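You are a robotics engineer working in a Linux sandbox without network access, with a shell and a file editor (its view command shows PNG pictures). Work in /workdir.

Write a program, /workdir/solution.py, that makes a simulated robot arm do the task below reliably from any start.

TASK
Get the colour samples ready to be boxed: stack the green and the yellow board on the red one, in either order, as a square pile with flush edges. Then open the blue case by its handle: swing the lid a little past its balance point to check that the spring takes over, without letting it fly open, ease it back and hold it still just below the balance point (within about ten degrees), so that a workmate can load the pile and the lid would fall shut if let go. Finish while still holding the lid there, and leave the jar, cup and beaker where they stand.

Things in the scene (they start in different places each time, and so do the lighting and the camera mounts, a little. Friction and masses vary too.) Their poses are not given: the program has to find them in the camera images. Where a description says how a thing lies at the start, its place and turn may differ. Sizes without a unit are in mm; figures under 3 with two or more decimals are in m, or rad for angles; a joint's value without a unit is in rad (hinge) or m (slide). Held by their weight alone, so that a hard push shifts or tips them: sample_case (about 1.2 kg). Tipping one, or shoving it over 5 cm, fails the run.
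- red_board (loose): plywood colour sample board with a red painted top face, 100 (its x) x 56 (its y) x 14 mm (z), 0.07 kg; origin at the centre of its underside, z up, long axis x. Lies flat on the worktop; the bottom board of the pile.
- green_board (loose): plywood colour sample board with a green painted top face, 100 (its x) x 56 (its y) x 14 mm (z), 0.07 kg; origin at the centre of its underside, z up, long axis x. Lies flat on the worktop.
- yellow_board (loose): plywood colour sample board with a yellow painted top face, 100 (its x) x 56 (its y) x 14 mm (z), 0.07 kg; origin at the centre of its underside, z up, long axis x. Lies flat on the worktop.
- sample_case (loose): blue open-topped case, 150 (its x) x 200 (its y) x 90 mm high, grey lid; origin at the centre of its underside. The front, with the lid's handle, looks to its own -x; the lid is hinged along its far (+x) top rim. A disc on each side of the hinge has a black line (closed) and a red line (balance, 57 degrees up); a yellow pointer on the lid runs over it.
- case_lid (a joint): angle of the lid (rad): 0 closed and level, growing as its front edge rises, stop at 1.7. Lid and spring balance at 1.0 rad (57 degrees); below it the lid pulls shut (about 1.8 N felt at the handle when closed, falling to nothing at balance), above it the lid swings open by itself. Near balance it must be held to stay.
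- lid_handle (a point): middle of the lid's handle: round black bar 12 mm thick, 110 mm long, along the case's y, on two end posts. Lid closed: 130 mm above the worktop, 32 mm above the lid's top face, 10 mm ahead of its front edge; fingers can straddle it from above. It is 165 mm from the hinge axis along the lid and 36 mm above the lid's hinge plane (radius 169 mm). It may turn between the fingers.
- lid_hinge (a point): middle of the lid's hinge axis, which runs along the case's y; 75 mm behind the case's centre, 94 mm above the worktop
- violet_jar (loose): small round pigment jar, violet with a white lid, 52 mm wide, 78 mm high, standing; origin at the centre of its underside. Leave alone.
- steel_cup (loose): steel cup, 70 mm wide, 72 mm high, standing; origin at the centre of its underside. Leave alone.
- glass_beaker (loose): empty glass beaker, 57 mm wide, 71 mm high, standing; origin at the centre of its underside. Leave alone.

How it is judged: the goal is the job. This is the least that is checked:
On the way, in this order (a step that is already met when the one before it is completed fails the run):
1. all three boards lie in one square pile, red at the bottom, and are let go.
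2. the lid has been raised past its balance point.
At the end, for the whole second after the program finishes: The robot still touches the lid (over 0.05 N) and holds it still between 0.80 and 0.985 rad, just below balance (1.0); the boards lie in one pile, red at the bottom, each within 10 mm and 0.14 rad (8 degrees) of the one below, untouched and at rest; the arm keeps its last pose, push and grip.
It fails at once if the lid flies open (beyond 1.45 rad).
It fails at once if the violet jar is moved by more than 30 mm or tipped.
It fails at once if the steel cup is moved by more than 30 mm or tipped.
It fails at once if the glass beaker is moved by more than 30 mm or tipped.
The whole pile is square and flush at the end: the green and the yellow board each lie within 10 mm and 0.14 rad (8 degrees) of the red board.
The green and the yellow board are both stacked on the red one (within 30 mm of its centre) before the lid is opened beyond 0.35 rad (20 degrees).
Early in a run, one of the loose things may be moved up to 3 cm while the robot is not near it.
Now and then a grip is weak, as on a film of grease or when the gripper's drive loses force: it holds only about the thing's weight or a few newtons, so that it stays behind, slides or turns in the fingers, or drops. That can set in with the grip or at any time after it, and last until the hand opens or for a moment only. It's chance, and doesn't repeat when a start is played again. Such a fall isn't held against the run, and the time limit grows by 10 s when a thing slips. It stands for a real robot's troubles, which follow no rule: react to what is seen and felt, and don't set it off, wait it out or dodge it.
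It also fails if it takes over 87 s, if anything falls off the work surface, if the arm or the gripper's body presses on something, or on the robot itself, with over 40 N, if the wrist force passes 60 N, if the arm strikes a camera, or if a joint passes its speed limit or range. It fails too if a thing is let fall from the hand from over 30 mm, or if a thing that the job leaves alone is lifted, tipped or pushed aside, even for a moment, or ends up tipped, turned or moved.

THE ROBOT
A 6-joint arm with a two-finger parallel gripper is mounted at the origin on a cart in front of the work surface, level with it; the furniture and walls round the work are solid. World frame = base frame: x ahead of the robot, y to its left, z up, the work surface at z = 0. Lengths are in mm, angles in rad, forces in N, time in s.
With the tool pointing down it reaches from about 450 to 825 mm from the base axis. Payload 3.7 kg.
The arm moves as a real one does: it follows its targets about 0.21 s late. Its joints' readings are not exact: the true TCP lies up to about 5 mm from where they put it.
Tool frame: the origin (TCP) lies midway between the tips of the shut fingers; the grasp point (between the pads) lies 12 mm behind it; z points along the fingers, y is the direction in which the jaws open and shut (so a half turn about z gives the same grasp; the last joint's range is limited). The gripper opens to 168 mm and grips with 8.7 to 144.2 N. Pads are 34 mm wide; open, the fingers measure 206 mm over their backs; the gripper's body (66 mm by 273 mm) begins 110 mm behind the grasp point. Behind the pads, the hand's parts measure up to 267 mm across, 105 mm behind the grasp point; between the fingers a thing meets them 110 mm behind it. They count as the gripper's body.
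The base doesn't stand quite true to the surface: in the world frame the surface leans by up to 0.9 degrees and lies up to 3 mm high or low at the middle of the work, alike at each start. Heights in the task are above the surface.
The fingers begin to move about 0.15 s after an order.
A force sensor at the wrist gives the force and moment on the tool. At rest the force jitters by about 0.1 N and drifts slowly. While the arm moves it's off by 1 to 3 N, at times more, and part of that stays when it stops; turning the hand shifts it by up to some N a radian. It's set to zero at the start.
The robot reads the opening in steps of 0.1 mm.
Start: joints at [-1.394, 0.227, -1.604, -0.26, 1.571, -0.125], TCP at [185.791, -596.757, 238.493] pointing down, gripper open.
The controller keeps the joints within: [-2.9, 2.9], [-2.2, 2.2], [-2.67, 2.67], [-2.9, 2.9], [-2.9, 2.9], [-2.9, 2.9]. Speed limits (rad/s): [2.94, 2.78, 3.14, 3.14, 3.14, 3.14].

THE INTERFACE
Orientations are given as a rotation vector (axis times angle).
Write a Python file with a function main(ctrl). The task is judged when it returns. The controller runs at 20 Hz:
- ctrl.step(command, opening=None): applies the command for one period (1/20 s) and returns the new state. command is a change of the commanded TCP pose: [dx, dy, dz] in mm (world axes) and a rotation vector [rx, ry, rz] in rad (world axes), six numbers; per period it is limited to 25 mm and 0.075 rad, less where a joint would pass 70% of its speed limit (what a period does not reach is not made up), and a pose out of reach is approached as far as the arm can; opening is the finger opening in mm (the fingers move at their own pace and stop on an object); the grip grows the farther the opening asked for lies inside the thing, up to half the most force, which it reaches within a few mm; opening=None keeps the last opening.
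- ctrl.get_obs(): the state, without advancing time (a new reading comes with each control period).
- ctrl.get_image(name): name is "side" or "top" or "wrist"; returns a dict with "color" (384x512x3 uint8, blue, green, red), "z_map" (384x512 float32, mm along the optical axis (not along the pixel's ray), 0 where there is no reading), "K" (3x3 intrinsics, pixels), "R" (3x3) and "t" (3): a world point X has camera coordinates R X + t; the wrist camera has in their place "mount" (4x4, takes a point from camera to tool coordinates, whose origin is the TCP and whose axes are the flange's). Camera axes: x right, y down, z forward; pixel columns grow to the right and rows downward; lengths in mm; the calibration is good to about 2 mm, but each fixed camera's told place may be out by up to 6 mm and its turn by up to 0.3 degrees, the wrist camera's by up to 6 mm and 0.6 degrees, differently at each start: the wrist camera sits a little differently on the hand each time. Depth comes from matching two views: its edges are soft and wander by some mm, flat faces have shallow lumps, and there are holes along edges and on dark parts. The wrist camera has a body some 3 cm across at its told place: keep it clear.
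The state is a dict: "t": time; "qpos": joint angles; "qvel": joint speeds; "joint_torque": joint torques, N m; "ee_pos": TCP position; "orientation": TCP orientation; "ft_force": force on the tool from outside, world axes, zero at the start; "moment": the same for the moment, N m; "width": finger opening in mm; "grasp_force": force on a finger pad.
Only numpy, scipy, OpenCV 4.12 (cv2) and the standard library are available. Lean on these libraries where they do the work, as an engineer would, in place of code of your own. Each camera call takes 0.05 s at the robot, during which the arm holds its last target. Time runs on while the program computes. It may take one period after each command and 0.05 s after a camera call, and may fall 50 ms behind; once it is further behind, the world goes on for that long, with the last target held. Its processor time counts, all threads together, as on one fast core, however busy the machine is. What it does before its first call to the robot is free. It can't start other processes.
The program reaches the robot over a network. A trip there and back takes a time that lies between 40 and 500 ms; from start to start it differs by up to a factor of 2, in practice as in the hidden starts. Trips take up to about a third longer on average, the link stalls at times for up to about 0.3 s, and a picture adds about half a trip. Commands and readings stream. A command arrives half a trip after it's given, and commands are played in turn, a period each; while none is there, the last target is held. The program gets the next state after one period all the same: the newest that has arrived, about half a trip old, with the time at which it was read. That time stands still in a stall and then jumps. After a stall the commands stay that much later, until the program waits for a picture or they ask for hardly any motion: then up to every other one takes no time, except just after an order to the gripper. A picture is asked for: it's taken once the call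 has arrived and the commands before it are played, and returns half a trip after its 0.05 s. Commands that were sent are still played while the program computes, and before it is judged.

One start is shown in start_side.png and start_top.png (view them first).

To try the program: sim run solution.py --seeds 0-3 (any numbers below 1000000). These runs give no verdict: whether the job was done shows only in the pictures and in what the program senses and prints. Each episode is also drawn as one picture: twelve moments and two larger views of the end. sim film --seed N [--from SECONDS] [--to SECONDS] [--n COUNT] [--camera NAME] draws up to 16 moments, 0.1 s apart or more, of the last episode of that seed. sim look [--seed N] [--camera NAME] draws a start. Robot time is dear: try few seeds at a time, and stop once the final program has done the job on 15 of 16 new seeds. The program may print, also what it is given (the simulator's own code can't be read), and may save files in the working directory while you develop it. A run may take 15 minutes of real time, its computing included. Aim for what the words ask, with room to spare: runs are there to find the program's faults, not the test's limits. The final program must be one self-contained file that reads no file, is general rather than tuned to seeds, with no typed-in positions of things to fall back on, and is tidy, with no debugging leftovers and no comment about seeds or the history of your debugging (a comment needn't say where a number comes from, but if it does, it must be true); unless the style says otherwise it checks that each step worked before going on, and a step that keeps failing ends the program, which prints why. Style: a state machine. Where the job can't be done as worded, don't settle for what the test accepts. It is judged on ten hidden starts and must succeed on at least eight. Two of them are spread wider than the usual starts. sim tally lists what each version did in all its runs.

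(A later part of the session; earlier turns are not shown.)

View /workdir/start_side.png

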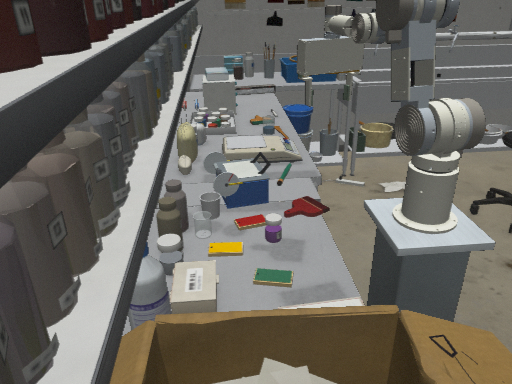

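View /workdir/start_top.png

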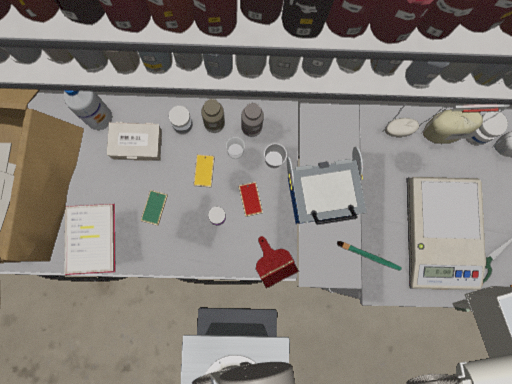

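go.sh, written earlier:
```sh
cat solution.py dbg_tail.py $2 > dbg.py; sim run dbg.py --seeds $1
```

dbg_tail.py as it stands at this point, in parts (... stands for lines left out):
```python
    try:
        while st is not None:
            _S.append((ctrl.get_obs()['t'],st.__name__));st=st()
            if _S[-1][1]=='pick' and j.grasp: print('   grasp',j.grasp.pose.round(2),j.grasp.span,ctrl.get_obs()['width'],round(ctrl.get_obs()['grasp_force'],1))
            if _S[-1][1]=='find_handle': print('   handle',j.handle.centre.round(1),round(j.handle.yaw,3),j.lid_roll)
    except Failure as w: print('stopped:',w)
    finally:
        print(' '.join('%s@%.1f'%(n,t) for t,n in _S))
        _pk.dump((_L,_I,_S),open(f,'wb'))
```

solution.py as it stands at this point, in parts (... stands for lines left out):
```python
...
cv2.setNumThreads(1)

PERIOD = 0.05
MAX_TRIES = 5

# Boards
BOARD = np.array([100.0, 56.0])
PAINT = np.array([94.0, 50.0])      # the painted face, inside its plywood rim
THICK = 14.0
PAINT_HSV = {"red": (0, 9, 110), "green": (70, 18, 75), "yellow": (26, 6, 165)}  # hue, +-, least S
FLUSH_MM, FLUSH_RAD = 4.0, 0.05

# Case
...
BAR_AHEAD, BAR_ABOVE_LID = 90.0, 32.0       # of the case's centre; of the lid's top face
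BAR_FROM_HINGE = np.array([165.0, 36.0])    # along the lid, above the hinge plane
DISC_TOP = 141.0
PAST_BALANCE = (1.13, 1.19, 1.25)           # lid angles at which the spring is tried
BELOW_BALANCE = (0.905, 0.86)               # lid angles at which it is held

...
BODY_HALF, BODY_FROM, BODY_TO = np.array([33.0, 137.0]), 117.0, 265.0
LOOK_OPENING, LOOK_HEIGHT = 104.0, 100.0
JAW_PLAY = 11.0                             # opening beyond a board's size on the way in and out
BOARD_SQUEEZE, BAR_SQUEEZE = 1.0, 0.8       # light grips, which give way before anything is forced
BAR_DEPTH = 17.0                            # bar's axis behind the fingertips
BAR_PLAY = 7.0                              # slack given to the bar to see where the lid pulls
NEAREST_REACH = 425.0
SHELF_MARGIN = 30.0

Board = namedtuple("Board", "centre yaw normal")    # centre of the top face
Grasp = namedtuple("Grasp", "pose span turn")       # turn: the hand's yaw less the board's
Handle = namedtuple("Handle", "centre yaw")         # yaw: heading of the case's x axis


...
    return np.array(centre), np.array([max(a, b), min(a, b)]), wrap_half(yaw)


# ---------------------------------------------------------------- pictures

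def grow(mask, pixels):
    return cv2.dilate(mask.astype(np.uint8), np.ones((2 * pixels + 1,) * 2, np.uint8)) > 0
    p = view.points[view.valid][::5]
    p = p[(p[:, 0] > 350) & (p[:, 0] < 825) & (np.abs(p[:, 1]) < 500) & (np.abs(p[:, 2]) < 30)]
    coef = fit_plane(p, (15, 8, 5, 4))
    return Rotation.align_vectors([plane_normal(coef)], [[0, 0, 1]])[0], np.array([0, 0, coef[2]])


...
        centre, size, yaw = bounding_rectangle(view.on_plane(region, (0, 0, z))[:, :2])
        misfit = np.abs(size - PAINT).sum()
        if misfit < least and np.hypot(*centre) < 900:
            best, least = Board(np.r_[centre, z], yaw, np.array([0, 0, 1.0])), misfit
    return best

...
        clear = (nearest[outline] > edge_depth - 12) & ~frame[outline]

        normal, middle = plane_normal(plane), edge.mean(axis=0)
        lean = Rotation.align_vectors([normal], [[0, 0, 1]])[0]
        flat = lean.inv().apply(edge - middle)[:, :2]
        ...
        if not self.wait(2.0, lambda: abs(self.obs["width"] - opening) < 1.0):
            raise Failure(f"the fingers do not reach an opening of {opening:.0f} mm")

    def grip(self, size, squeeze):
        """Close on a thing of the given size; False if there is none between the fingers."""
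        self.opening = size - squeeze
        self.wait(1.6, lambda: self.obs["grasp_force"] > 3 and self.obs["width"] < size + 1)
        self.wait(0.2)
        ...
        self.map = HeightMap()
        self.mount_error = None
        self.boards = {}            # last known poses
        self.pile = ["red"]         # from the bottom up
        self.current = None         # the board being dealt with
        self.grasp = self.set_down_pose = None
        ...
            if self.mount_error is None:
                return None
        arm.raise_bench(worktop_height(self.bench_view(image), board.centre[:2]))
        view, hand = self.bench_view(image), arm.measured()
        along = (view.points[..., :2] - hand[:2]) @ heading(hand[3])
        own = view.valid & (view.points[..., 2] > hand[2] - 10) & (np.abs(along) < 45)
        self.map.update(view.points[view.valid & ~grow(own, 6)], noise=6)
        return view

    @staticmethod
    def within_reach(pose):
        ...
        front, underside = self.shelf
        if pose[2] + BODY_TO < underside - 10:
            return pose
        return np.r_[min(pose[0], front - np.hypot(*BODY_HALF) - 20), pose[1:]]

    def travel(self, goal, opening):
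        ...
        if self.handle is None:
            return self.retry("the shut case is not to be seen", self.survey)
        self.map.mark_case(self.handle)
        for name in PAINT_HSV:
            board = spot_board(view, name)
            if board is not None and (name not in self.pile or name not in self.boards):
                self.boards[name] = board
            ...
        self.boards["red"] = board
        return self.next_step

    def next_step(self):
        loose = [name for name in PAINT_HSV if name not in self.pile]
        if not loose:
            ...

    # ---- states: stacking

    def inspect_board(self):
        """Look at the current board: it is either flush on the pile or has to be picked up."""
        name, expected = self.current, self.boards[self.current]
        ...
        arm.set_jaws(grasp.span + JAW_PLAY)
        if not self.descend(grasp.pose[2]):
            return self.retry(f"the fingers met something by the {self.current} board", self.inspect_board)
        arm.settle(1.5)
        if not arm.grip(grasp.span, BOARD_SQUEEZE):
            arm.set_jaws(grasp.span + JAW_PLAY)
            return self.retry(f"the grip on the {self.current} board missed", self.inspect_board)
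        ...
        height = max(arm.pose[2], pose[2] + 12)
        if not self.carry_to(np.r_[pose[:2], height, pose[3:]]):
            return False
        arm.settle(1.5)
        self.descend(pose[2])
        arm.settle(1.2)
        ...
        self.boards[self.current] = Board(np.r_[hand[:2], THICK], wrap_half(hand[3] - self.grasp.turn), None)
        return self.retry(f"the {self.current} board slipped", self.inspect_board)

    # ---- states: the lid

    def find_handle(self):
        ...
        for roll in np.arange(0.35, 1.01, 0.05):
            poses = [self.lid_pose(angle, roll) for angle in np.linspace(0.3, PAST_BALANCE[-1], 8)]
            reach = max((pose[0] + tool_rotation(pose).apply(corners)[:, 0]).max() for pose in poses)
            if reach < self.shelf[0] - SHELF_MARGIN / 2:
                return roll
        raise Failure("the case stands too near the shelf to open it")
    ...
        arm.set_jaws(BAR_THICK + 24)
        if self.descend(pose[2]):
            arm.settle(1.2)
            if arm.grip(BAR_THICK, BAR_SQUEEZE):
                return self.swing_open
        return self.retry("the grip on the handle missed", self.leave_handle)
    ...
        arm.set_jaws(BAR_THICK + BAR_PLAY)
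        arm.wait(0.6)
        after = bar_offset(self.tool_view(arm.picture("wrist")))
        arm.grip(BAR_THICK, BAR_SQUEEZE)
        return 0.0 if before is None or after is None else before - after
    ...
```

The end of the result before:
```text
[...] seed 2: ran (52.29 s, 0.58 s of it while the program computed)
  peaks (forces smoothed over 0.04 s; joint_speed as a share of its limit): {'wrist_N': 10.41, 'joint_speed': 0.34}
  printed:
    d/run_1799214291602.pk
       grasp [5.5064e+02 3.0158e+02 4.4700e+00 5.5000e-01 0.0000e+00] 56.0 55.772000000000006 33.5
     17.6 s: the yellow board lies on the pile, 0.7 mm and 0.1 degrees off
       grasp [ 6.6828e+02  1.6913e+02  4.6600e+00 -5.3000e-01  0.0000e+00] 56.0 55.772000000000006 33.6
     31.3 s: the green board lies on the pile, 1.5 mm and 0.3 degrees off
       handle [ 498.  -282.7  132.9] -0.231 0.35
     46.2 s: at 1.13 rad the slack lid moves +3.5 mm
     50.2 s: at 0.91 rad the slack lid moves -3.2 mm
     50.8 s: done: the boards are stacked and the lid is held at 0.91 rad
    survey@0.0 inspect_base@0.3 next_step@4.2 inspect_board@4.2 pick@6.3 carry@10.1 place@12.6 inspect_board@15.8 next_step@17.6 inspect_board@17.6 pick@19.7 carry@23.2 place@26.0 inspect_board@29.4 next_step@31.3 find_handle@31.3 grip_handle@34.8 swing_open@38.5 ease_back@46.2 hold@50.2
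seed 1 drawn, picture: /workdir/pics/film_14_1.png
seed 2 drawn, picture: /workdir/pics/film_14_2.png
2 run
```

View /workdir/pics/film_14_1.png

```bash
cd /workdir; cat > an.py <<'E'
import pickle,sys,cv2,numpy as np
np.set_printoptions(precision=1,suppress=True,linewidth=160)
L,I,S=pickle.load(open(sys.argv[1],'rb'))
W=[]
for n,im,o,s,*_ in I:
    c=cv2.convertScaleAbs(im['color'],alpha=1.3);cv2.putText(c,'%s %.1f'%(s,o['t']),(5,375),0,.7,(0,255,255),2);W.append(c)
while len(W)%4:W.append(W[0]*0)
cv2.imwrite('m.png',np.vstack([np.hstack(W[i:i+4]) for i in range(0,len(W),4)]))
for a in sys.argv[2:]:
    t0,t1,k=map(float,a.split(':'))
    for p,w,op,o in [l for l in L if t0<l[3]['t']<t1][::int(k)]:print('%.2f'%o['t'],p[:3],o['ee_pos']-w,o['ft_force'],'%.1f %.1f %.1f'%(op,o['width'],o['grasp_force']))
    print()
E
python3 an.py d/run_1799214291609.pk 7.5:10.5:3 13:16:3 38:52:4
```

View /workdir/m.png

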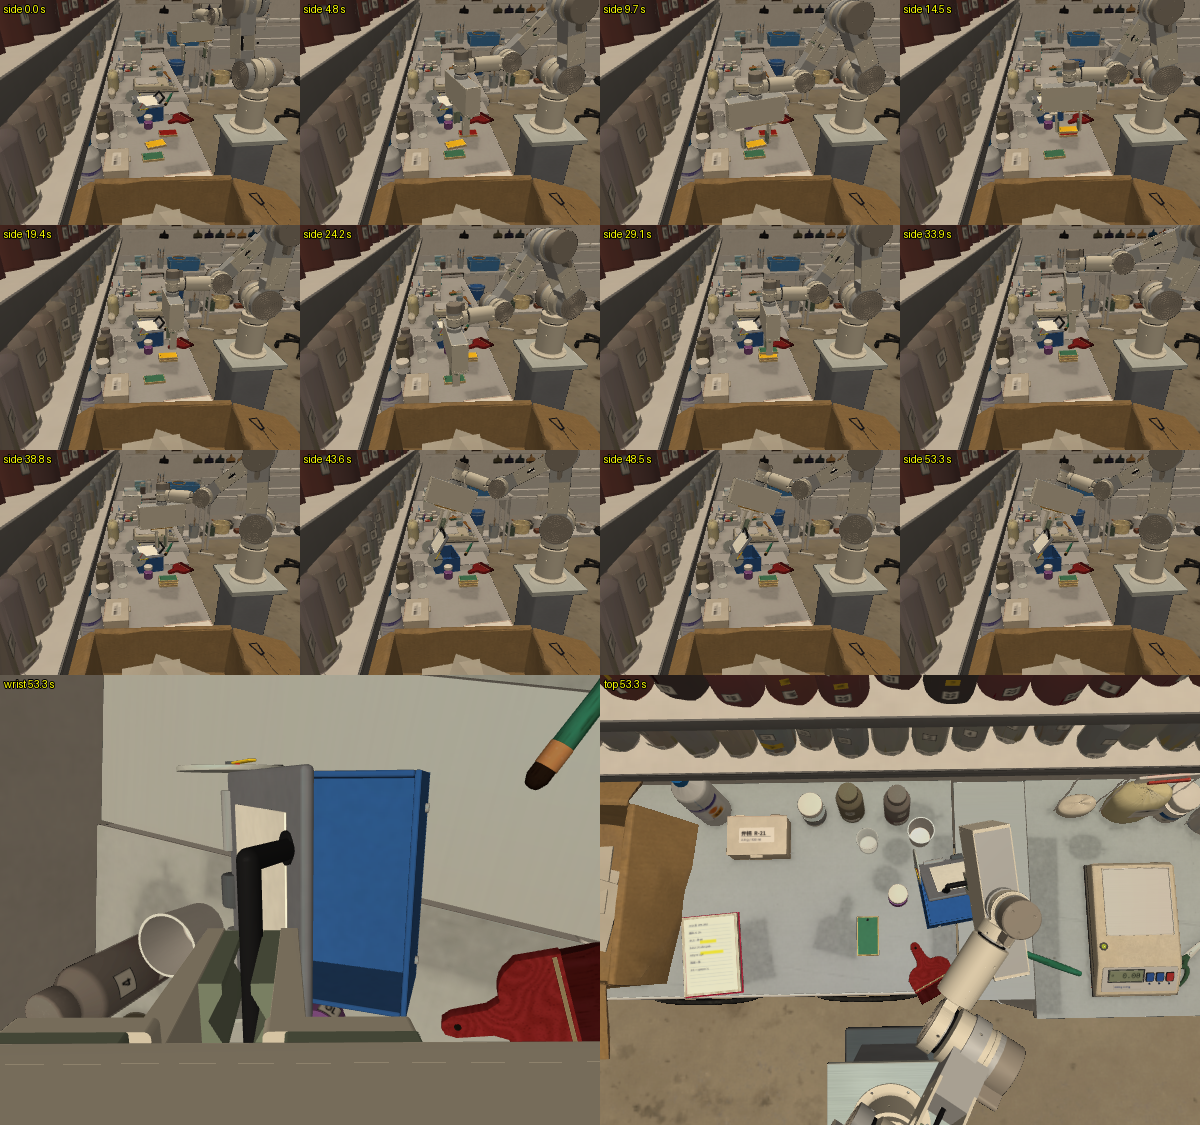

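```text
7.53 [548.1 149.2  54.7] [-1.2  0.4  1. ] [-0.3 -0.2 -0.3] 111.0 111.0 0.0
7.66 [548.1 149.2  54.7] [-0.7  0.2  0.3] [-0.3 -0.2  0.1] 111.0 111.0 0.0
7.80 [548.1 149.2  54.7] [-0.1 -0.1  0.6] [-0.1 -0.   0.6] 111.0 111.0 0.0
7.97 [548.1 149.2  54.7] [ 0.1 -0.3  0.7] [0.2 0.  0.1] 111.0 111.0 0.0
8.12 [548.1 149.2  53.3] [ 0.1 -0.4  2. ] [ 0.  -0.   0.2] 111.0 111.0 0.0
8.26 [548.1 149.2  37.2] [ 0.1 -0.7 18.1] [-0.1 -0.1  0.1] 111.0 111.0 0.0
8.42 [548.1 149.2  18. ] [ 2.4 -0.8 35. ] [0.5 0.1 2.6] 111.0 111.0 0.0
8.54 [548.1 149.2  12.6] [ 2.  -0.9 28.1] [-0.2  0.7  0. ] 111.0 111.0 0.0
8.72 [548.1 149.2  10.6] [-0.7 -1.3  7.7] [-0.  -0.1 -1.9] 111.0 111.0 0.0
8.87 [548.1 149.2   7.7] [-0.5 -1.2  5.4] [-0.4 -0.2 -0.3] 111.0 111.0 0.0
9.01 [548.1 149.2   5.3] [ 1.1 -0.7  7.4] [-0.1  0.1  0.2] 111.0 111.0 0.0
9.18 [548.1 149.2   4.7] [ 0.6 -0.5  4.3] [0.2 0.1 0. ] 111.0 111.0 0.0
9.29 [548.1 149.2   4.7] [ 0.1 -0.5  1.8] [ 0.   0.5 -0.3] 111.0 111.0 0.0
9.47 [548.1 149.2   4.7] [ 0.1 -0.5  0.8] [-0.   0.1  0. ] 111.0 111.0 0.0
9.61 [548.1 149.2   4.7] [ 0.2 -0.5  0.8] [-0.   0.2  0.2] 111.0 111.0 0.0
9.76 [548.1 149.2   4.7] [ 0.2 -0.5  0.7] [-0.   0.1  0.2] 111.0 111.0 0.0
9.93 [548.1 149.2   4.7] [ 0.1 -0.5  0.6] [-0.1  0.1  0.1] 99.0 111.0 0.0
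10.07 [548.1 149.2   4.7] [ 0.1 -0.5  0.6] [-0.   0.1  0. ] 99.0 110.8 0.0
10.22 [548.1 149.2   4.7] [ 0.1 -0.5  0.6] [-0.3 -0.1  0.2] 99.0 100.0 3.2
10.38 [548.1 149.2   4.7] [ 0.1 -0.5  0.6] [0.1 0.1 0.6] 99.0 99.7 33.7

13.02 [471.6  73.2  38.2] [ 0.2 21.1  0.8] [-0.4  0.1 -0.5] 99.0 99.7 33.7
13.17 [471.5  55.4  38.2] [ 0.2 32.2  1. ] [-0.2  1.9  0. ] 99.0 99.7 33.7
13.31 [471.5  50.7  38.2] [ 0.3 22.   0.9] [ 0.7  0.9 -0.9] 99.0 99.7 33.7
13.47 [471.5  50.7  38.2] [0.4 5.1 0.8] [-0.6 -1.8 -0.5] 99.0 99.7 33.7
13.62 [471.5  50.7  38.2] [0.3 0.6 0.6] [-0.3 -0.6 -0.8] 99.0 99.7 33.7
13.77 [471.5  50.7  38.2] [0.  0.4 0.5] [-0.1  0.1 -0.8] 99.0 99.7 33.7
13.92 [471.5  50.7  34.6] [0.  0.2 4.2] [-0.2  0.2 -0.8] 99.0 99.7 33.7
14.07 [471.5  50.7  27.8] [ 0.5 -0.3 11.2] [-0.4 -0.2 -0.3] 99.0 99.7 33.7
14.22 [471.5  50.7  26.5] [ 1.2 -0.4  8.4] [-0.1 -0.1  0.8] 99.0 99.7 33.7
14.37 [471.5  50.7  23.8] [-0.9 -0.4  4.5] [-0.6 -0.1 -1.4] 99.0 99.7 33.7
14.50 [471.5  50.7  21. ] [-0.1 -0.5  5.9] [-0.4  0.3 -1. ] 99.0 99.7 33.7
14.67 [471.5  50.7  19.8] [ 0.4 -0.6  4.9] [ 0.  -0.  -0.5] 99.0 99.7 33.7
14.82 [471.5  50.7  19.8] [-0.1 -0.6  1.8] [-0.1 -0.2 -0.8] 99.0 99.7 33.7
14.97 [471.5  50.7  19.8] [-0.1 -0.6  0.6] [-0.2 -0.  -0.7] 99.0 99.7 33.7
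15.10 [471.5  50.7  19.8] [ 0.2 -0.6  0.8] [-0.2 -0.3 -0.6] 99.0 99.7 33.7
15.26 [471.5  50.7  19.8] [ 0.2 -0.6  0.8] [-0.2 -0.  -0.8] 99.0 99.7 33.7
15.42 [471.5  50.7  19.8] [ 0.1 -0.6  0.6] [-0.1 -0.1 -0.6] 111.0 99.7 33.7
15.53 [471.5  50.7  19.8] [ 0.1 -0.6  0.6] [-0.2 -0.1 -0.7] 111.0 99.7 33.7
15.72 [471.5  50.7  19.8] [ 0.1 -0.6  0.6] [-0.2 -0.2  0. ] 111.0 108.5 0.0
15.85 [471.5  50.7  21.1] [ 0.1 -0.6 -0.8] [-0.2 -0.   0.1] 111.0 110.8 0.0

38.02 [ 475.6 -207.8  116.5] [ 0.2 -0.9  4.2] [-0.4 -0.2  0.2] 36.0 36.1 0.0
38.23 [ 475.6 -207.8  116.5] [-0.1 -0.5  1. ] [ 0.3  0.  -0.2] 36.0 36.1 0.0
38.42 [ 475.6 -207.8  116.5] [ 0.1 -0.5  0.8] [ 0.2 -0.1  0.1] 36.0 36.1 0.0
38.62 [ 475.6 -207.8  116.5] [ 0.1 -0.5  0.7] [ 0.2 -0.1  0.1] 36.0 36.1 0.0
38.83 [ 475.6 -207.8  116.5] [ 0.1 -0.5  0.6] [ 0.1 -0.   0.2] 11.2 36.1 0.0
38.92 [ 475.6 -207.8  116.5] [ 0.1 -0.5  0.5] [ 0.1 -0.1  0.1] 11.2 36.1 0.0
39.23 [ 475.6 -207.8  116.5] [ 0.2 -0.4  0.6] [ 0.7 -0.6 -0.3] 11.2 11.7 13.9
39.42 [ 475.6 -207.8  116.5] [ 0.2 -0.4  0.6] [ 0.5 -0.8 -0.4] 11.2 11.7 17.7
39.63 [ 475.8 -207.7  117.2] [-0.  -0.4 -0.1] [ 0.7 -0.7 -0.4] 11.2 11.7 17.7
39.83 [ 476.6 -207.6  120.2] [-0.8 -0.5 -3.1] [ 1.7 -1.2 -0.3] 11.2 11.7 17.7
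40.02 [ 478.1 -207.4  125.2] [-2.1 -0.3 -6.9] [ 0.5 -2.3 -3.1] 11.2 11.7 17.9
40.23 [ 480.4 -207.   132.1] [-3.3 -0.7 -9.6] [-1.1 -0.2 -2.5] 11.2 11.7 17.8
40.42 [ 483.6 -206.5  140.4] [ -4.9  -1.  -12.7] [-1.5 -1.  -2.3] 11.2 11.7 17.7
40.62 [ 487.9 -205.8  149.9] [ -6.6  -1.3 -15.1] [-2.3 -1.3 -3. ] 11.2 11.7 17.6
40.83 [ 493.3 -204.9  160.1] [ -8.2  -1.5 -16. ] [-2.  -0.4 -2.2] 11.2 11.7 17.6
41.03 [ 499.9 -203.8  170.8] [-10.4  -1.6 -17.3] [-1.5 -0.7 -2.1] 11.2 11.5 17.6
41.23 [ 507.7 -202.6  181.6] [-12.8  -1.7 -18.3] [-2.5 -1.2 -2.5] 11.2 11.5 17.7
41.42 [ 516.5 -201.1  192.2] [-14.5  -2.1 -18.1] [-2.5 -0.1 -0.9] 11.2 11.5 17.6
41.62 [ 526.3 -199.5  202.2] [-16.   -2.6 -17.1] [-2.8 -0.2 -2. ] 11.2 11.5 17.7
41.83 [ 536.8 -197.9  211.3] [-17.5  -3.  -16.1] [-2.6 -0.3 -1.7] 11.2 11.5 17.7
42.02 [ 547.7 -196.1  219.5] [-19.   -3.4 -14.9] [-3.2  0.2 -1.1] 11.2 11.5 17.7
42.23 [ 558.7 -194.3  226.6] [-18.6  -3.9 -11.7] [-2.8 -0.1 -0.1] 11.2 11.5 17.8
42.43 [ 569.2 -192.6  232.4] [-18.3  -3.8 -10.2] [-3.3 -0.8  0.2] 11.2 11.5 17.8
42.63 [ 578.9 -191.   236.9] [-17.3  -3.4  -8.3] [-3.4 -1.3  0.7] 11.2 11.5 17.8
42.83 [ 587.7 -189.6  240.4] [-15.7  -3.2  -6. ] [-3.1 -0.7  1.6] 11.2 11.5 17.8
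43.03 [ 595.2 -188.4  243. ] [-13.1  -2.4  -4. ] [-3.4 -1.3  3.4] 11.2 11.5 17.8
43.23 [ 601.1 -187.4  244.7] [-11.1  -2.1  -2.7] [-5.1 -0.2  4.6] 11.2 11.5 17.8
43.43 [ 605.  -186.8  245.7] [-7.8 -1.7 -1.3] [-4.6 -0.5  6.4] 11.2 11.5 17.8
43.61 [ 606.8 -186.5  246.1] [-4.5 -1.1  0.1] [-4.8  0.2  8.8] 11.2 11.5 17.8
43.83 [ 606.9 -186.5  246.2] [-0.5 -0.5  1.5] [-4.5  0.6  9.8] 11.2 11.5 17.8
44.03 [ 606.9 -186.5  246.2] [ 0.8 -0.2  1.9] [-4.7  0.4  9.9] 11.2 11.5 17.8
44.23 [ 606.9 -186.5  246.2] [ 1.  -0.2  2. ] [-4.7  0.4  9.5] 11.2 11.5 17.8
44.43 [ 606.9 -186.5  246.2] [ 1.  -0.2  2. ] [-4.6  0.5  9.5] 11.2 11.5 17.8
44.63 [ 606.9 -186.5  246.2] [ 1.  -0.2  2. ] [-4.6  0.5  9.4] 11.2 11.5 17.8
44.83 [ 606.9 -186.5  246.2] [ 1.  -0.2  2. ] [-4.7  0.6  9.5] 11.2 11.5 17.8
45.03 [ 606.9 -186.5  246.2] [ 1.  -0.2  2. ] [-4.6  0.5  9.5] 11.2 11.5 17.8
45.48 [ 606.9 -186.5  246.2] [ 1.  -0.2  2. ] [-4.6  0.5  9.5] 19.0 11.5 17.8
45.68 [ 606.9 -186.5  246.2] [ 0.7 -0.1  1.2] [-0.4 -0.3 -0.4] 19.0 16.9 0.0
45.88 [ 606.9 -186.5  246.2] [ 0.5 -0.3  0.8] [-0.1 -0.2  0.4] 19.0 19.0 0.1
46.09 [ 606.9 -186.5  246.2] [ 0.2 -0.3  0.3] [-0.4 -0.   0.3] 19.0 19.0 0.1
46.27 [ 606.9 -186.5  246.2] [ 0.1 -0.2  0.2] [-0.4 -0.3  0.4] 19.0 19.0 0.1
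46.70 [ 606.9 -186.5  246.2] [ 0.  -0.2  0.1] [-0.4 -0.3  0.4] 11.2 19.0 0.1
46.89 [ 606.9 -186.5  246.2] [ 0.  -0.2  0.1] [-0.5 -0.1  0.1] 11.2 14.3 0.0
47.10 [ 606.9 -186.5  246.2] [ 0.  -0.3  0. ] [-0.5 -0.   0.6] 11.2 11.5 17.7
47.30 [ 606.8 -186.5  246.1] [ 0.1 -0.2  0.1] [-0.6 -0.2  0.5] 11.2 11.5 17.8
47.51 [ 604.4 -186.9  245.5] [2.5 0.1 0.6] [-0.7 -0.1  2.2] 11.2 11.5 17.8
47.70 [ 599.5 -187.7  244.2] [6.3 0.7 1.5] [-2.1  1.4  6.2] 11.2 11.5 17.8
47.91 [ 593.2 -188.7  242.3] [8.3 1.  1.9] [1.  0.4 0.7] 11.2 11.5 17.8
48.10 [ 586.3 -189.8  239.9] [9.5 1.3 2.7] [ 1.8 -0.2 -2.1] 11.2 11.5 17.8
48.31 [ 580.  -190.9  237.4] [9.4 1.1 4. ] [ 1.7  0.1 -2.6] 11.2 11.5 17.7
48.49 [ 574.9 -191.7  235.1] [8.5 0.8 4.1] [ 0.9  0.6 -1.6] 11.2 11.5 17.8
48.71 [ 572.  -192.2  233.8] [5.3 0.3 3. ] [ 2.1 -0.2 -2.7] 11.2 11.5 17.8
48.91 [ 571.6 -192.2  233.6] [ 1.8 -0.2  1.4] [ 2.   0.1 -2.3] 11.2 11.5 17.8
49.08 [ 571.6 -192.2  233.6] [ 0.4 -0.4  0.7] [ 2.  -0.4 -2.4] 11.2 11.5 17.8
49.55 [ 571.6 -192.2  233.6] [ 0.1 -0.5  0.5] [ 1.7 -0.4 -1.8] 19.0 11.5 17.8
49.75 [ 571.6 -192.2  233.6] [ 0.1 -0.5  0.6] [-0.5 -0.4 -0.4] 19.0 18.0 0.3
49.96 [ 571.6 -192.2  233.6] [ 0.1 -0.5  0.6] [-0.6 -0.2 -0.2] 19.0 19.0 0.2
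50.14 [ 571.6 -192.2  233.6] [ 0.1 -0.5  0.6] [-0.5 -0.3 -0.1] 19.0 19.0 0.2
50.35 [ 571.6 -192.2  233.6] [ 0.1 -0.5  0.6] [-0.5 -0.4 -0.2] 19.0 19.0 0.2
50.80 [ 571.6 -192.2  233.6] [ 0.1 -0.5  0.6] [-0.5 -0.4 -0.1] 11.2 19.0 0.2
51.00 [ 571.6 -192.2  233.6] [ 0.1 -0.5  0.6] [-0.7 -0.4  0.8] 11.2 13.0 0.3
51.20 [ 571.6 -192.2  233.6] [ 0.1 -0.5  0.7] [-0.9 -0.2  0.6] 11.2 11.5 17.8
51.39 [ 571.6 -192.2  233.6] [ 0.1 -0.5  0.7] [-1.  -0.3  0.6] 11.2 11.5 17.8
51.60 [ 571.6 -192.2  233.6] [ 0.1 -0.5  0.7] [-1.1 -0.3  0.5] 11.2 11.5 17.8
51.77 [ 571.6 -192.2  233.6] [ 0.1 -0.5  0.7] [-0.8 -0.1  0.6] 11.2 11.5 17.8
```

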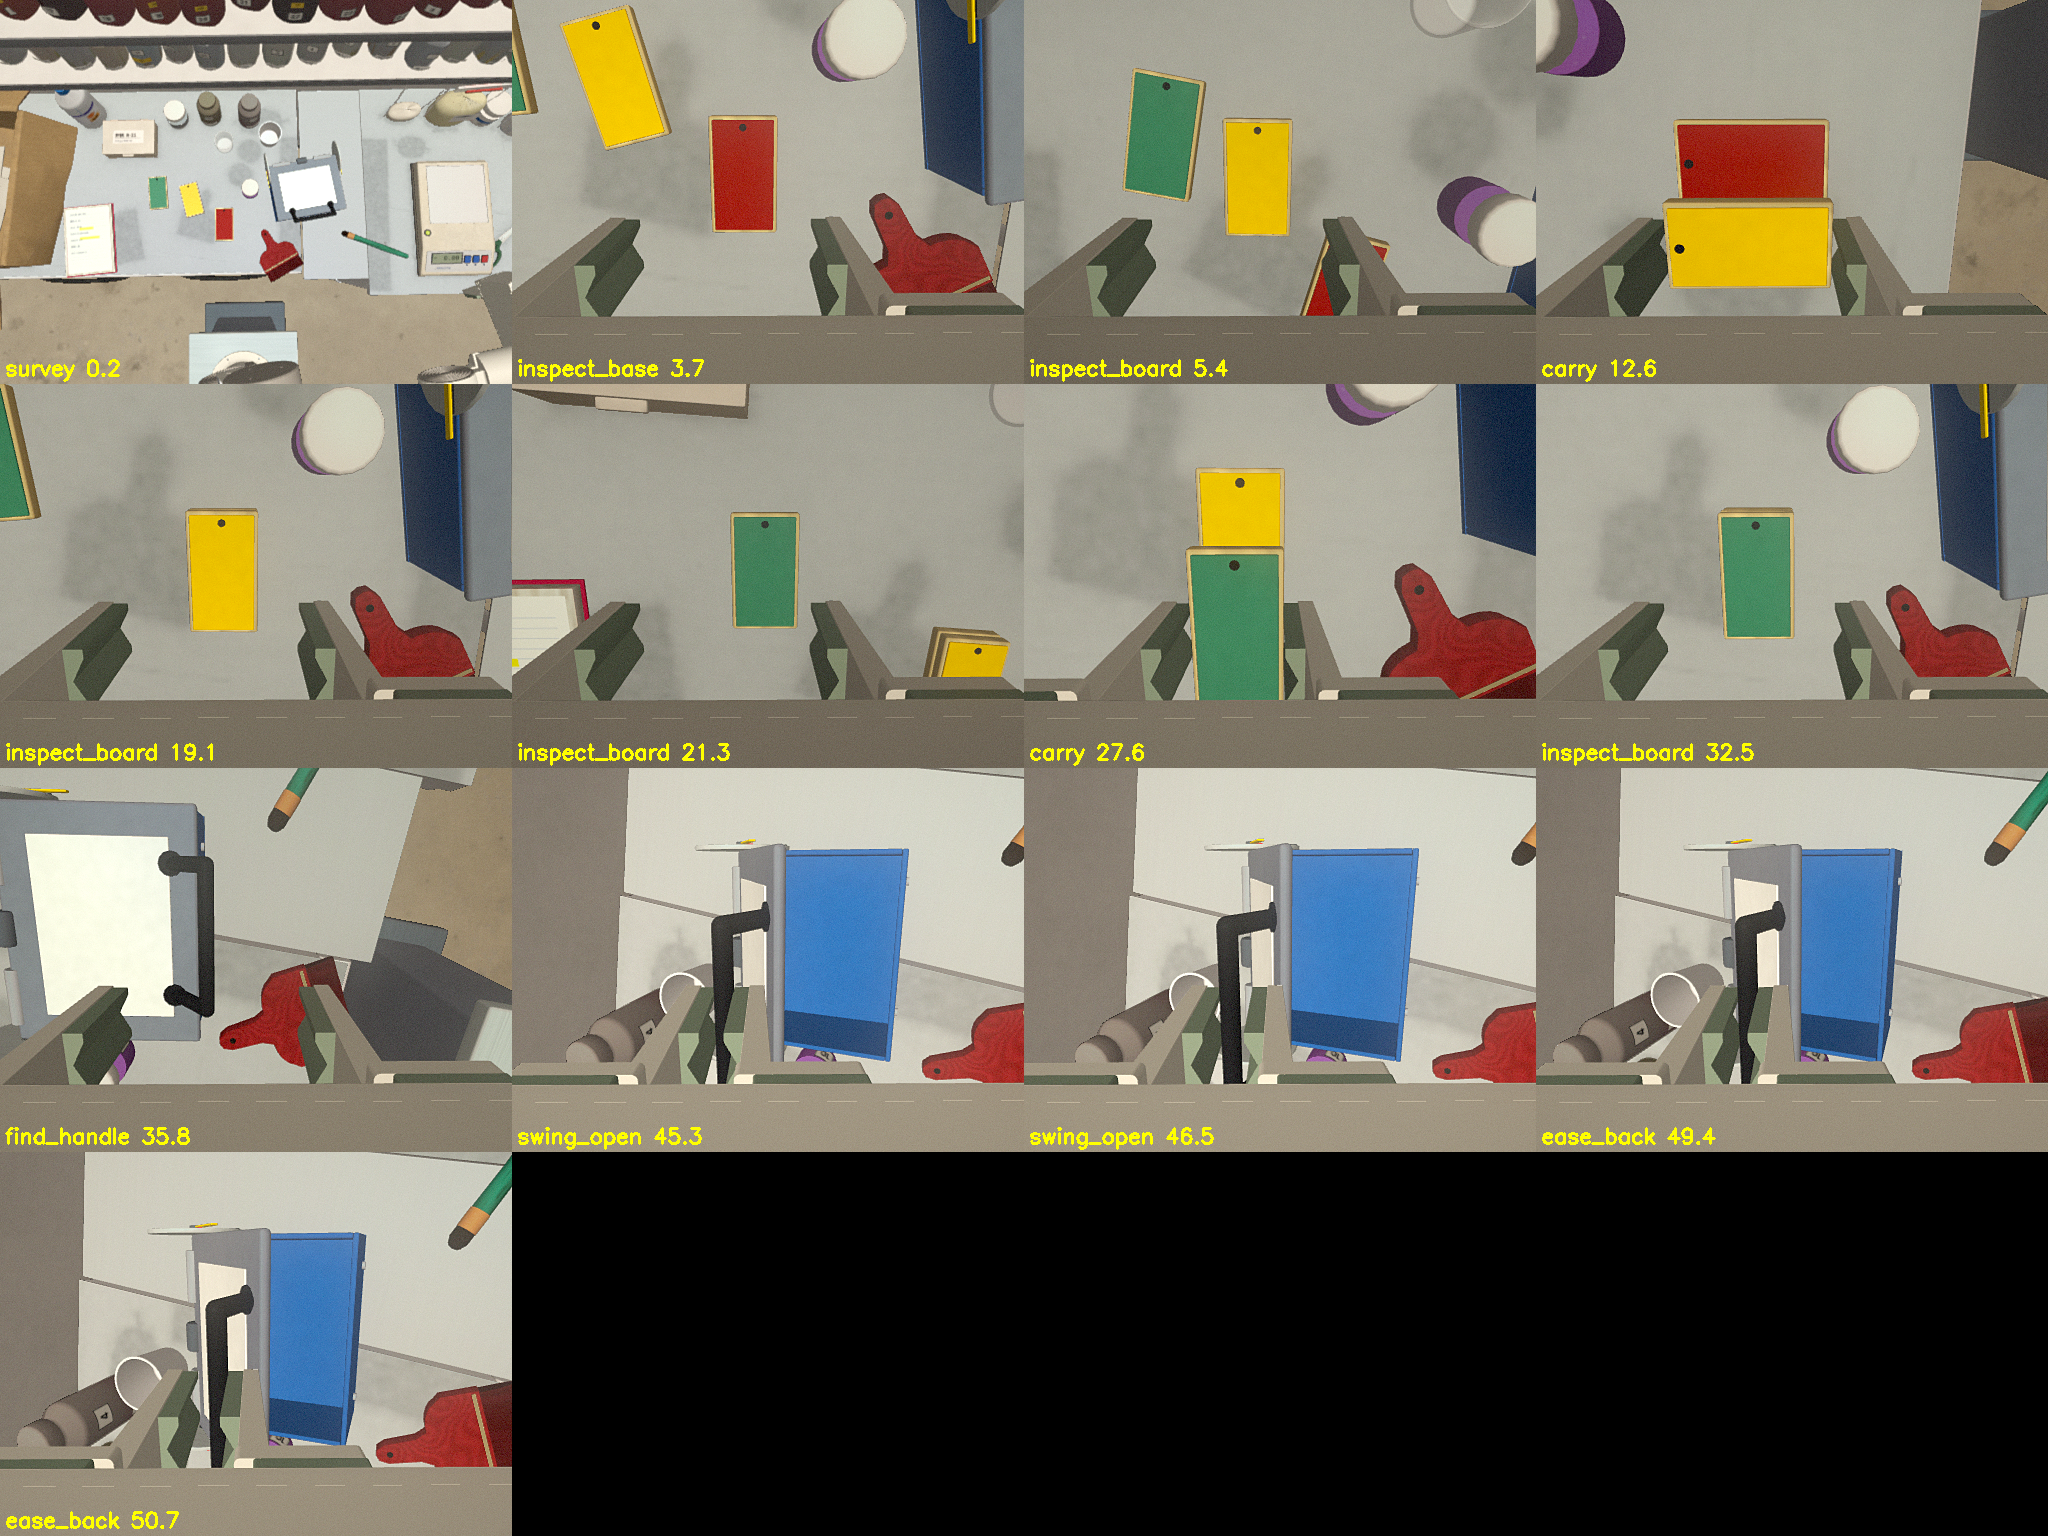

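```bash
cd /workdir; python3 - <<'E'
s=open('solution.py').read()
def rep(a,b):
    global s
    assert s.count(a)==1,a
    s=s.replace(a,b)
def between(a,b,new):
    global s
    i=s.index(a);j=s.index(b,i);s=s[:i]+new+s[j:]
rep("PAST_BALANCE = (1.13, 1.19, 1.25)           #","PAST_BALANCE = (1.13, 1.19)                 #")
rep("BOARD_SQUEEZE, BAR_SQUEEZE = 1.0, 0.8       # light grips, which give way before anything is forced",
    "SQUEEZE = 0.8                               # a light grip, which gives way before anything is forced")
rep("FLUSH_MM, FLUSH_RAD = 4.0, 0.05","FLUSH_MM, FLUSH_RAD = 4.0, 0.05     # a board set down farther off is set down again\nKNOCKED_MM, KNOCKED_RAD = 5.5, 0.07  # a pile found farther out of square is rebuilt")
rep("SHELF_MARGIN = 30.0","SHELF_MARGIN = 28.0")
rep("SHELF_MARGIN / 2","SHELF_MARGIN")
rep("np.hypot(*BODY_HALF) - 20","np.hypot(*BODY_HALF) - SHELF_MARGIN")
rep("def grip(self, size, squeeze)","def grip(self, size)");rep("size - squeeze","size - SQUEEZE")
s=s.replace(", BOARD_SQUEEZE)",")").replace(", BAR_SQUEEZE)",")")
rep('''Grasp = namedtuple("Grasp", "pose span turn")       # turn: the hand's yaw less the board's
''','''Grasp = namedtuple("Grasp", "span turn shift bite")  # see hand_pose
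''')
rep('''# ---------------------------------------------------------------- pictures
''','''def mismatch(a, b):
    """How far two boards are from lying square on each other: (mm, rad)."""
    return np.linalg.norm(a.centre[:2] - b.centre[:2]), abs(wrap_half(a.yaw - b.yaw))


def sag(board):
    """How far a board's lowest corner is below where it would be if the board were level."""
    return np.abs(board.normal[:2] @ rot2(board.yaw)) @ BOARD / 2


def hand_pose(board, grasp):
    """The hand on a board: turned and shifted from its middle, the fingertips `bite` below its top."""
    yaw = board.yaw + grasp.turn
    return np.r_[board.centre[:2] + grasp.shift * heading(yaw), max(board.centre[2] - grasp.bite, 3.5), yaw, 0]


# ---------------------------------------------------------------- pictures
''')
rep("np.array([0, 0, 1.0])), misfit","UP), misfit")
rep("MAX_TRIES = 5\n","MAX_TRIES = 5\nUP = np.array([0.0, 0.0, 1.0])\n")
s=s.replace("[[0, 0, 1]]","[UP]")
rep('''        self.pile = ["red"] ''','''        self.homes = {}             # where the boards first lay: free places to put them back
        self.pile = ["red"] ''')
rep('''        view, hand = self.bench_view(image), arm.measured()
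        along = (view.points[..., :2] - hand[:2]) @ heading(hand[3])
        own = view.valid & (view.points[..., 2] > hand[2] - 10) & (np.abs(along) < 45)
        self.map.update(view.points[view.valid & ~grow(own, 6)], noise=6)
        return view
''','''        view = self.bench_view(image)
        self.map_view(view)
        return view

    def map_view(self, view, held=None):
        """Enter in the map what a wrist view shows, other than the hand and the board it holds."""
        hand, xy, z = self.arm.measured(), view.points[..., :2], view.points[..., 2]
        local = (xy - hand[:2]) @ rot2(hand[3])
        own = (z > hand[2] - 10) & (np.abs(local[..., 0]) < 45) & (
            (np.abs(local[..., 1]) < self.arm.opening / 2 + FINGER_THICK + 5) | (z > hand[2] + BODY_FROM - 20))
        if held is not None:
            own |= (z > hand[2] - 10 - sag(held)) & (box_distance((xy - held.centre[:2]) @ rot2(held.yaw), BOARD / 2) < 5)
        self.map.update(view.points[view.valid & ~grow(own & view.valid, 7)], noise=6)
''')
between("        for name in PAINT_HSV:\n            board = spot_board","    def next_step",'''        spotted = {name: spot_board(view, name) for name in PAINT_HSV}
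        for name, board in spotted.items():
            if board is None and name not in self.boards:
                return self.retry(f"the {name} board is not to be seen", self.survey)
            if board is not None and (name not in self.pile or len(self.pile) == 1):
                self.boards[name] = board
        return self.inspect_base if len(self.pile) == 1 and spotted["red"] is not None else self.next_step

    def inspect_base(self):
        """Look at the red board and what stands round it."""
        view = self.look_over(self.boards["red"])
        if view is None:
            return self.retry("the finger pads are not to be seen", self.inspect_base)
        board = measure_board(view, "red")
        if board is None:
            return self.retry("the red board is not where it was seen", self.survey)
        self.boards["red"] = board
        return self.next_step

''')
between("    def inspect_board(self):","    # ---- states: the lid",'''    def next_layer(self):
        """Where the next board belongs: on top of the pile, midway between the boards in it."""
        base, top = self.boards["red"], self.boards[self.pile[-1]]
        return Board(np.r_[(base.centre[:2] + top.centre[:2]) / 2, top.centre[2] + THICK],
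                     base.yaw + wrap_half(top.yaw - base.yaw) / 2, UP)

    @staticmethod
    def paint_shows(view, names, top):
        """Whether paint of the named boards is in sight, though they should be covered by `top`."""
        around = view.valid & (np.linalg.norm(view.points[..., :2] - top.centre[:2], axis=-1) < 65)
        around &= view.points[..., 2] > THICK - 4
        return any(shrink(view.paint(name) & around, 1).sum() > 150 for name in names)

    def inspect_board(self):
        """Look at the current board: it is either flush on the pile or has to be picked up."""
        name, expected = self.current, self.boards[self.current]
        view = self.look_over(expected)
        board = measure_board(view, name)
        if board is None:
            return self.retry(f"the {name} board is not where it was expected", self.survey)
        self.boards[name] = board
        self.homes.setdefault(name, board)
        layer = self.next_layer()
        shift, turn = mismatch(board, layer)
        if (shift < FLUSH_MM and turn < FLUSH_RAD and abs(board.centre[2] - layer.centre[2]) < 5
                and not self.paint_shows(view, self.pile, board)):
            self.say(f"the {name} board lies on the pile, {shift:.1f} mm and {np.degrees(turn):.1f} degrees off")
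            self.pile.append(name)
            return self.next_step
        if mismatch(board, expected)[0] > 45:
            return self.retry(f"the {name} board lies off to one side", self.inspect_board)
        return self.pick

    def plan_grasp(self, board, layer):
        """The grasp that leaves the hand most room at both ends, with the jaws on level edges."""
        obstacles = self.map.obstacles(without=board)
        end_turn = -np.pi / 2 if board.yaw + layer.yaw > -0.6 else np.pi / 2
        best, best_score = None, -np.inf
        for span, turn, shifts in ((BOARD[1], 0.0, (0, -10, 10, -20, 20)), (BOARD[0], end_turn, (0, -9, 9))):
            slope = board.normal[:2] @ rot2(board.yaw + turn)
            for shift in shifts:
                for overlap in (9.5, 6.5):
                    grasp = Grasp(span, turn, shift, overlap + shift * slope[0] + abs(slope[1]) * span / 2)
                    poses = hand_pose(board, grasp), hand_pose(layer, grasp._replace(bite=overlap))
                    room = min(self.map.room(obstacles, pose, span + JAW_PLAY) for pose in poses)
                    score = min(room, 7) + overlap - 0.12 * abs(shift) - 40 * abs(slope[1]) - (2 if turn else 0)
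                    if room > -1 and score > best_score:
                        best, best_score = grasp, score
        return best

    def pick(self):
        arm, board = self.arm, self.boards[self.current]
        self.grasp = grasp = self.plan_grasp(board, self.next_layer())
        if grasp is None:
            return self.retry(f"there is no room to grip the {self.current} board", self.inspect_board)
        pose = hand_pose(board, grasp)
        arm.opening = grasp.span + JAW_PLAY
        height = min(max(self.map.safe_height(arm.pose, pose, LOOK_OPENING), pose[2] + 50), arm.pose[2])
        if height > board.centre[2] + 60:
            arm.move(np.r_[pose[:2], arm.pose[2], pose[3:]])
        arm.move(np.r_[pose[:2], height, pose[3:]])
        arm.settle(1.8)
        arm.set_jaws(grasp.span + JAW_PLAY)
        if not self.descend(pose[2]):
            return self.retry(f"the fingers met something by the {self.current} board", self.inspect_board)
        arm.settle(1.5)
        if not arm.grip(grasp.span):
            arm.set_jaws(grasp.span + JAW_PLAY)
            return self.retry(f"the grip on the {self.current} board missed", self.inspect_board)
        self.map.remove(board)
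        return self.carry

    def carry_to(self, goal):
        """Carry the board low, round tall things rather than over them; False if it slips out."""
        arm, start, grasp = self.arm, self.arm.pose, self.grasp
        load = (BOARD[::-1] if grasp.turn else BOARD) / 2 + [abs(grasp.shift), 0]
        side = rot2(np.pi / 2) @ (goal[:2] - start[:2]) / max(np.linalg.norm(goal[:2] - start[:2]), 1)
        routes = []
        for detour in (0, 50, -50, 100, -100, 150, -150):
            via = (start + goal) / 2 + np.r_[detour * side, 0, 0, 0]
            if detour and not NEAREST_REACH < via[0] < self.shelf[0] - 100:
                continue
            legs = [via, goal] if detour else [goal]
            height = max(self.map.safe_height(a, b, grasp.span, load) for a, b in zip([start] + legs, legs))
            height = max(height + sag(self.boards[self.current]), goal[2], start[2])
            routes.append((height + 0.2 * abs(detour), height, legs))
            if height < goal[2] + 15:
                break
        _, height, legs = min(routes, key=lambda route: route[0])
        return (arm.move_z(height, 120.0, arm.empty) and not arm.wait(0.15, arm.empty)
                and all(arm.move(np.r_[leg[:2], height, leg[3:]], 200.0, arm.empty) for leg in legs))

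    def carry(self):
        """Bring the board to just short of the pile, where the camera sees both."""
        arm, name = self.arm, self.pile[-1]
        top = self.boards[name]
        yaw = top.yaw + self.grasp.turn
        for short, above in ((45, 24), (85, 40)):
            pose = np.r_[top.centre[:2] + (self.grasp.shift - short) * heading(yaw),
                         top.centre[2] + above + sag(self.boards[self.current]), yaw, 0]
            if not self.carry_to(self.within_reach(pose)):
                return self.recover_slip
            arm.settle()
            view = self.bench_view(arm.picture("wrist"))
            held, seen = measure_board(view, self.current), measure_board(view, name, near=top)
            if arm.empty():
                return self.recover_slip
            if held is not None and seen is not None:
                self.boards[self.current], self.boards[name] = held, seen
                return self.line_up(view, held)
        return self.retry("the held board and the pile are not both to be seen", self.put_back)

    def line_up(self, view, held):
        """Check the pile and the room round it, and work out where the hand has to let go."""
        top, layer, hand = self.boards[self.pile[-1]], self.next_layer(), self.arm.measured()
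        shift, turn = mismatch(top, self.boards["red"])
        if shift > KNOCKED_MM or turn > KNOCKED_RAD or self.paint_shows(view, self.pile[:-1], top):
            return self.retry("the pile is out of square", self.put_back)

        # A board that hangs askew lands on its lowest edge and falls flat about it.
        slope = held.normal[:2] @ rot2(held.yaw)
        fall = np.sign(slope) * BOARD / 2 * (np.sqrt(1 - slope ** 2) - 1) - THICK * slope
        flat_centre = held.centre[:2] + rot2(held.yaw) @ fall
        lowest = held.centre[2] - THICK * held.normal[2] - sag(held)
        turn = wrap_half(layer.yaw - held.yaw)
        pose = np.r_[layer.centre[:2] - rot2(turn) @ (flat_centre - hand[:2]),
                     hand[2] + top.centre[2] - lowest, hand[3] + turn, 0]

        self.map_view(view, held)
        if self.map.room(self.map.obstacles(without=top), pose, self.grasp.span + JAW_PLAY) < -3:
            return self.retry("there is no room for the hand at the pile", self.put_back)
        self.set_down_pose = pose
        return self.place

    def set_down(self, pose):
        """Lower the held board and let go; False if it slips out on the way there."""
        arm = self.arm
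        if not self.carry_to(np.r_[pose[:2], max(arm.pose[2], pose[2] + 12), pose[3:]]):
            return False
        arm.settle(1.5)
        self.descend(pose[2])
        arm.settle(1.2)
        arm.set_jaws(self.grasp.span + JAW_PLAY)
        return True

    def place(self):
        if not self.set_down(self.set_down_pose):
            return self.recover_slip
        self.boards[self.current] = self.next_layer()
        return self.check_pile

    def check_pile(self):
        state = self.inspect_board()
        return self.retry(f"the {self.current} board is not flush", state) if state == self.pick else state

    def put_back(self):
        """Return the held board to its first place, then take a fresh look at the pile."""
        home = self.homes[self.current]
        pose = hand_pose(home, self.grasp._replace(bite=8.5 - sag(self.boards[self.current])))
        if not self.set_down(pose):
            return self.recover_slip
        self.boards[self.current] = home
        if len(self.pile) == 1:
            return self.survey
        self.current = self.pile.pop()
        return self.inspect_board

    def recover_slip(self):
        """The board has left the fingers: look for it under the hand."""
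        hand = self.arm.measured()
        self.arm.opening = self.grasp.span + JAW_PLAY
        self.boards[self.current] = Board(np.r_[hand[:2], THICK], wrap_half(hand[3] - self.grasp.turn), UP)
        return self.retry(f"the {self.current} board slipped", self.inspect_board)

''')
rep('''        arm.settle(1.5)
        return not arm.empty()''','''        arm.settle(3.5)
        return not arm.empty()''')
open('solution.py','w').write(s)
t=open('dbg_tail.py').read().replace("j.grasp.pose.round(2),j.grasp.span,","np.round(j.grasp,1),j.boards[j.current].centre.round(),")
t=t.replace("""        print(' '.join""","""        _lid()
        print(' '.join""").replace("_J=[]\n",'''_J=[]
def _lid():
    j=_J[0]
    if j.hinge is None or _I[-1][3]!='ease_back': return
    v=j.bench_view(_I[-1][1]);l=(v.points[...,:2]-j.hinge[:2])@rot2(j.handle.yaw);u=np.dstack([-l[...,0],v.points[...,2]-j.hinge[2]])
    q=u@rot2(j.lid_angle);m=v.valid&(q[...,0]>40)&(q[...,0]<140)&(abs(q[...,1]-4)<14)&(l[...,1]<-62)&(l[...,1]>-92)
    if m.sum()>30: print('   lid by depth %.3f (n=%d)'%(j.lid_angle+np.median((q[m,1]-4)/q[m,0]),m.sum()))
    m=v.valid&(abs(l[...,1])<80)&(abs(l[...,0]+150)<25)&(abs(u[...,1]+12)<8)
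    if m.sum()>30: print('   front wall %.1f'%np.percentile(l[m,0],10))
''')
open('dbg_tail.py','w').write(t)
E
sed -i 's/sim run dbg.py --seeds $1/sim run dbg.py --seeds $1 | grep -v -e "printed:" -e "slack lid moves [+-]3"/' go.sh; sh go.sh 19-24
```

```text
seed 19: ran (3.66 s, 0.05 s of it while the program computed)
  peaks (forces smoothed over 0.04 s; joint_speed as a share of its limit): {'wrist_N': 0.49, 'joint_speed': 0.04}
    d/run_1799214458075.pk
      0.3 s: the yellow board is not to be seen; trying again
      1.0 s: the yellow board is not to be seen; trying again
      1.4 s: the yellow board is not to be seen; trying again
      1.9 s: the yellow board is not to be seen; trying again
    stopped: the yellow board is not to be seen (5 times)
    survey@0.0 survey@0.3 survey@1.0 survey@1.4 survey@1.9
seed 20: ran (52.68 s, 0.66 s of it while the program computed)
  peaks (forces smoothed over 0.04 s; joint_speed as a share of its limit): {'wrist_N': 10.85, 'joint_speed': 0.4}
    d/run_1799214458075.pk
       grasp [56.   0.   0.   9.9] [686.  84.  14.] 55.772000000000006 27.3
     17.1 s: the green board lies on the pile, 0.8 mm and 0.2 degrees off
       grasp [56.   0.   0.   9.5] [449. 270.  14.] 55.772000000000006 27.0
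     29.8 s: the yellow board lies on the pile, 0.7 mm and 0.1 degrees off
       handle [ 463.2 -336.7  130. ] 0.043 0.35
     43.8 s: at 1.13 rad the slack lid moves +0.5 mm
     51.3 s: done: the boards are stacked and the lid is held at 0.91 rad
       lid by depth 0.915 (n=2367)
       front wall -133.4
    survey@0.0 inspect_base@0.2 next_step@4.2 inspect_board@4.2 pick@6.2 carry@9.8 place@12.4 check_pile@15.4 next_step@17.2 inspect_board@17.2 pick@18.7 carry@22.5 place@25.0 check_pile@28.1 next_step@29.8 find_handle@29.8 grip_handle@33.8 swing_open@37.4 ease_back@46.7 hold@50.7
seed 21: ran (3.62 s, 0.06 s of it while the program computed)
  peaks (forces smoothed over 0.04 s; joint_speed as a share of its limit): {'wrist_N': 0.54, 'joint_speed': 0.04}
    d/run_1799214458075.pk
      0.2 s: the yellow board is not to be seen; trying again
      1.1 s: the yellow board is not to be seen; trying again
      1.5 s: the yellow board is not to be seen; trying again
      1.9 s: the yellow board is not to be seen; trying again
    stopped: the yellow board is not to be seen (5 times)
    survey@0.0 survey@0.2 survey@1.1 survey@1.5 survey@1.9
seed 22: ran (53.13 s, 0.65 s of it while the program computed)
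  peaks (forces smoothed over 0.04 s; joint_speed as a share of its limit): {'wrist_N': 8.28, 'joint_speed': 0.45}
    d/run_1799214458075.pk
       grasp [56.   0.   0.   9.6] [553. 222.  14.] 55.772000000000006 27.5
     17.3 s: the yellow board lies on the pile, 0.4 mm and 0.1 degrees off
       grasp [56.   0.   0.   9.6] [405. 155.  14.] 55.772000000000006 27.3
     32.1 s: the green board lies on the pile, 0.5 mm and 0.1 degrees off
       handle [ 462.6 -318.4  131.4] -0.078 0.35
     51.5 s: done: the boards are stacked and the lid is held at 0.91 rad
       lid by depth 0.913 (n=2212)
       front wall -135.1
    survey@0.0 inspect_base@0.2 next_step@4.3 inspect_board@4.3 pick@6.1 carry@9.9 place@12.2 check_pile@15.4 next_step@17.3 inspect_board@17.3 pick@20.2 carry@23.9 place@27.1 check_pile@30.4 next_step@32.1 find_handle@32.1 grip_handle@36.3 swing_open@39.9 ease_back@46.8 hold@51.0
seed 23: ran (50.33 s, 0.64 s of it while the program computed)
  peaks (forces smoothed over 0.04 s; joint_speed as a share of its limit): {'wrist_N': 12.58, 'joint_speed': 0.35}
    d/run_1799214463099.pk
       grasp [56.   0.   0.   9.5] [403. 156.  14.] 55.772000000000006 26.9
     17.3 s: the green board lies on the pile, 1.1 mm and 0.2 degrees off
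       grasp [56.   0.   0.   9.6] [525. 288.  14.] 55.772000000000006 27.2
     30.5 s: the yellow board lies on the pile, 0.9 mm and 0.1 degrees off
       handle [ 463.5 -197.5  131.5] -0.239 0.35
     44.4 s: at 1.13 rad the slack lid moves +4.0 mm
     48.9 s: done: the boards are stacked and the lid is held at 0.91 rad
       lid by depth 0.897 (n=2221)
       front wall -139.4
    survey@0.0 inspect_base@0.1 next_step@4.4 inspect_board@4.4 pick@6.2 carry@9.9 place@12.3 check_pile@15.7 next_step@17.3 inspect_board@17.3 pick@19.4 carry@23.2 place@25.7 check_pile@28.9 next_step@30.5 find_handle@30.5 grip_handle@34.1 swing_open@37.7 ease_back@44.4 hold@48.3
seed 24: ran (48.55 s, 0.68 s of it while the program computed)
  peaks (forces smoothed over 0.04 s; joint_speed as a share of its limit): {'wrist_N': 9.35, 'joint_speed': 0.33}
    d/run_1799214463412.pk
       grasp [56.   0.   0.   9.6] [599. 218.  14.] 55.772000000000006 26.9
     16.7 s: the green board lies on the pile, 0.4 mm and 0.1 degrees off
       grasp [56.   0.   0.   9.6] [420. 285.  14.] 55.772000000000006 26.7
     29.6 s: the yellow board lies on the pile, 0.2 mm and 0.1 degrees off
       handle [ 461.9 -345.6  133.7] -0.027 0.35
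     42.7 s: at 1.13 rad the slack lid moves +4.0 mm
     47.2 s: done: the boards are stacked and the lid is held at 0.91 rad
       lid by depth 0.917 (n=2147)
       front wall -133.9
    survey@0.0 inspect_base@0.2 next_step@4.0 inspect_board@4.0 pick@5.8 carry@9.6 place@11.9 check_pile@15.1 next_step@16.7 inspect_board@16.7 pick@18.6 carry@22.4 place@24.7 check_pile@28.0 next_step@29.6 find_handle@29.6 grip_handle@32.8 swing_open@36.3 ease_back@42.7 hold@46.6
seed 19 drawn, picture: /workdir/pics/film_20_19.png
seed 20 drawn, picture: /workdir/pics/film_20_20.png
seed 21 drawn, picture: /workdir/pics/film_20_21.png
seed 22 drawn, picture: /workdir/pics/film_20_22.png
seed 23 drawn, picture: /workdir/pics/film_20_23.png
seed 24 drawn, picture: /workdir/pics/film_20_24.png
6 run
```

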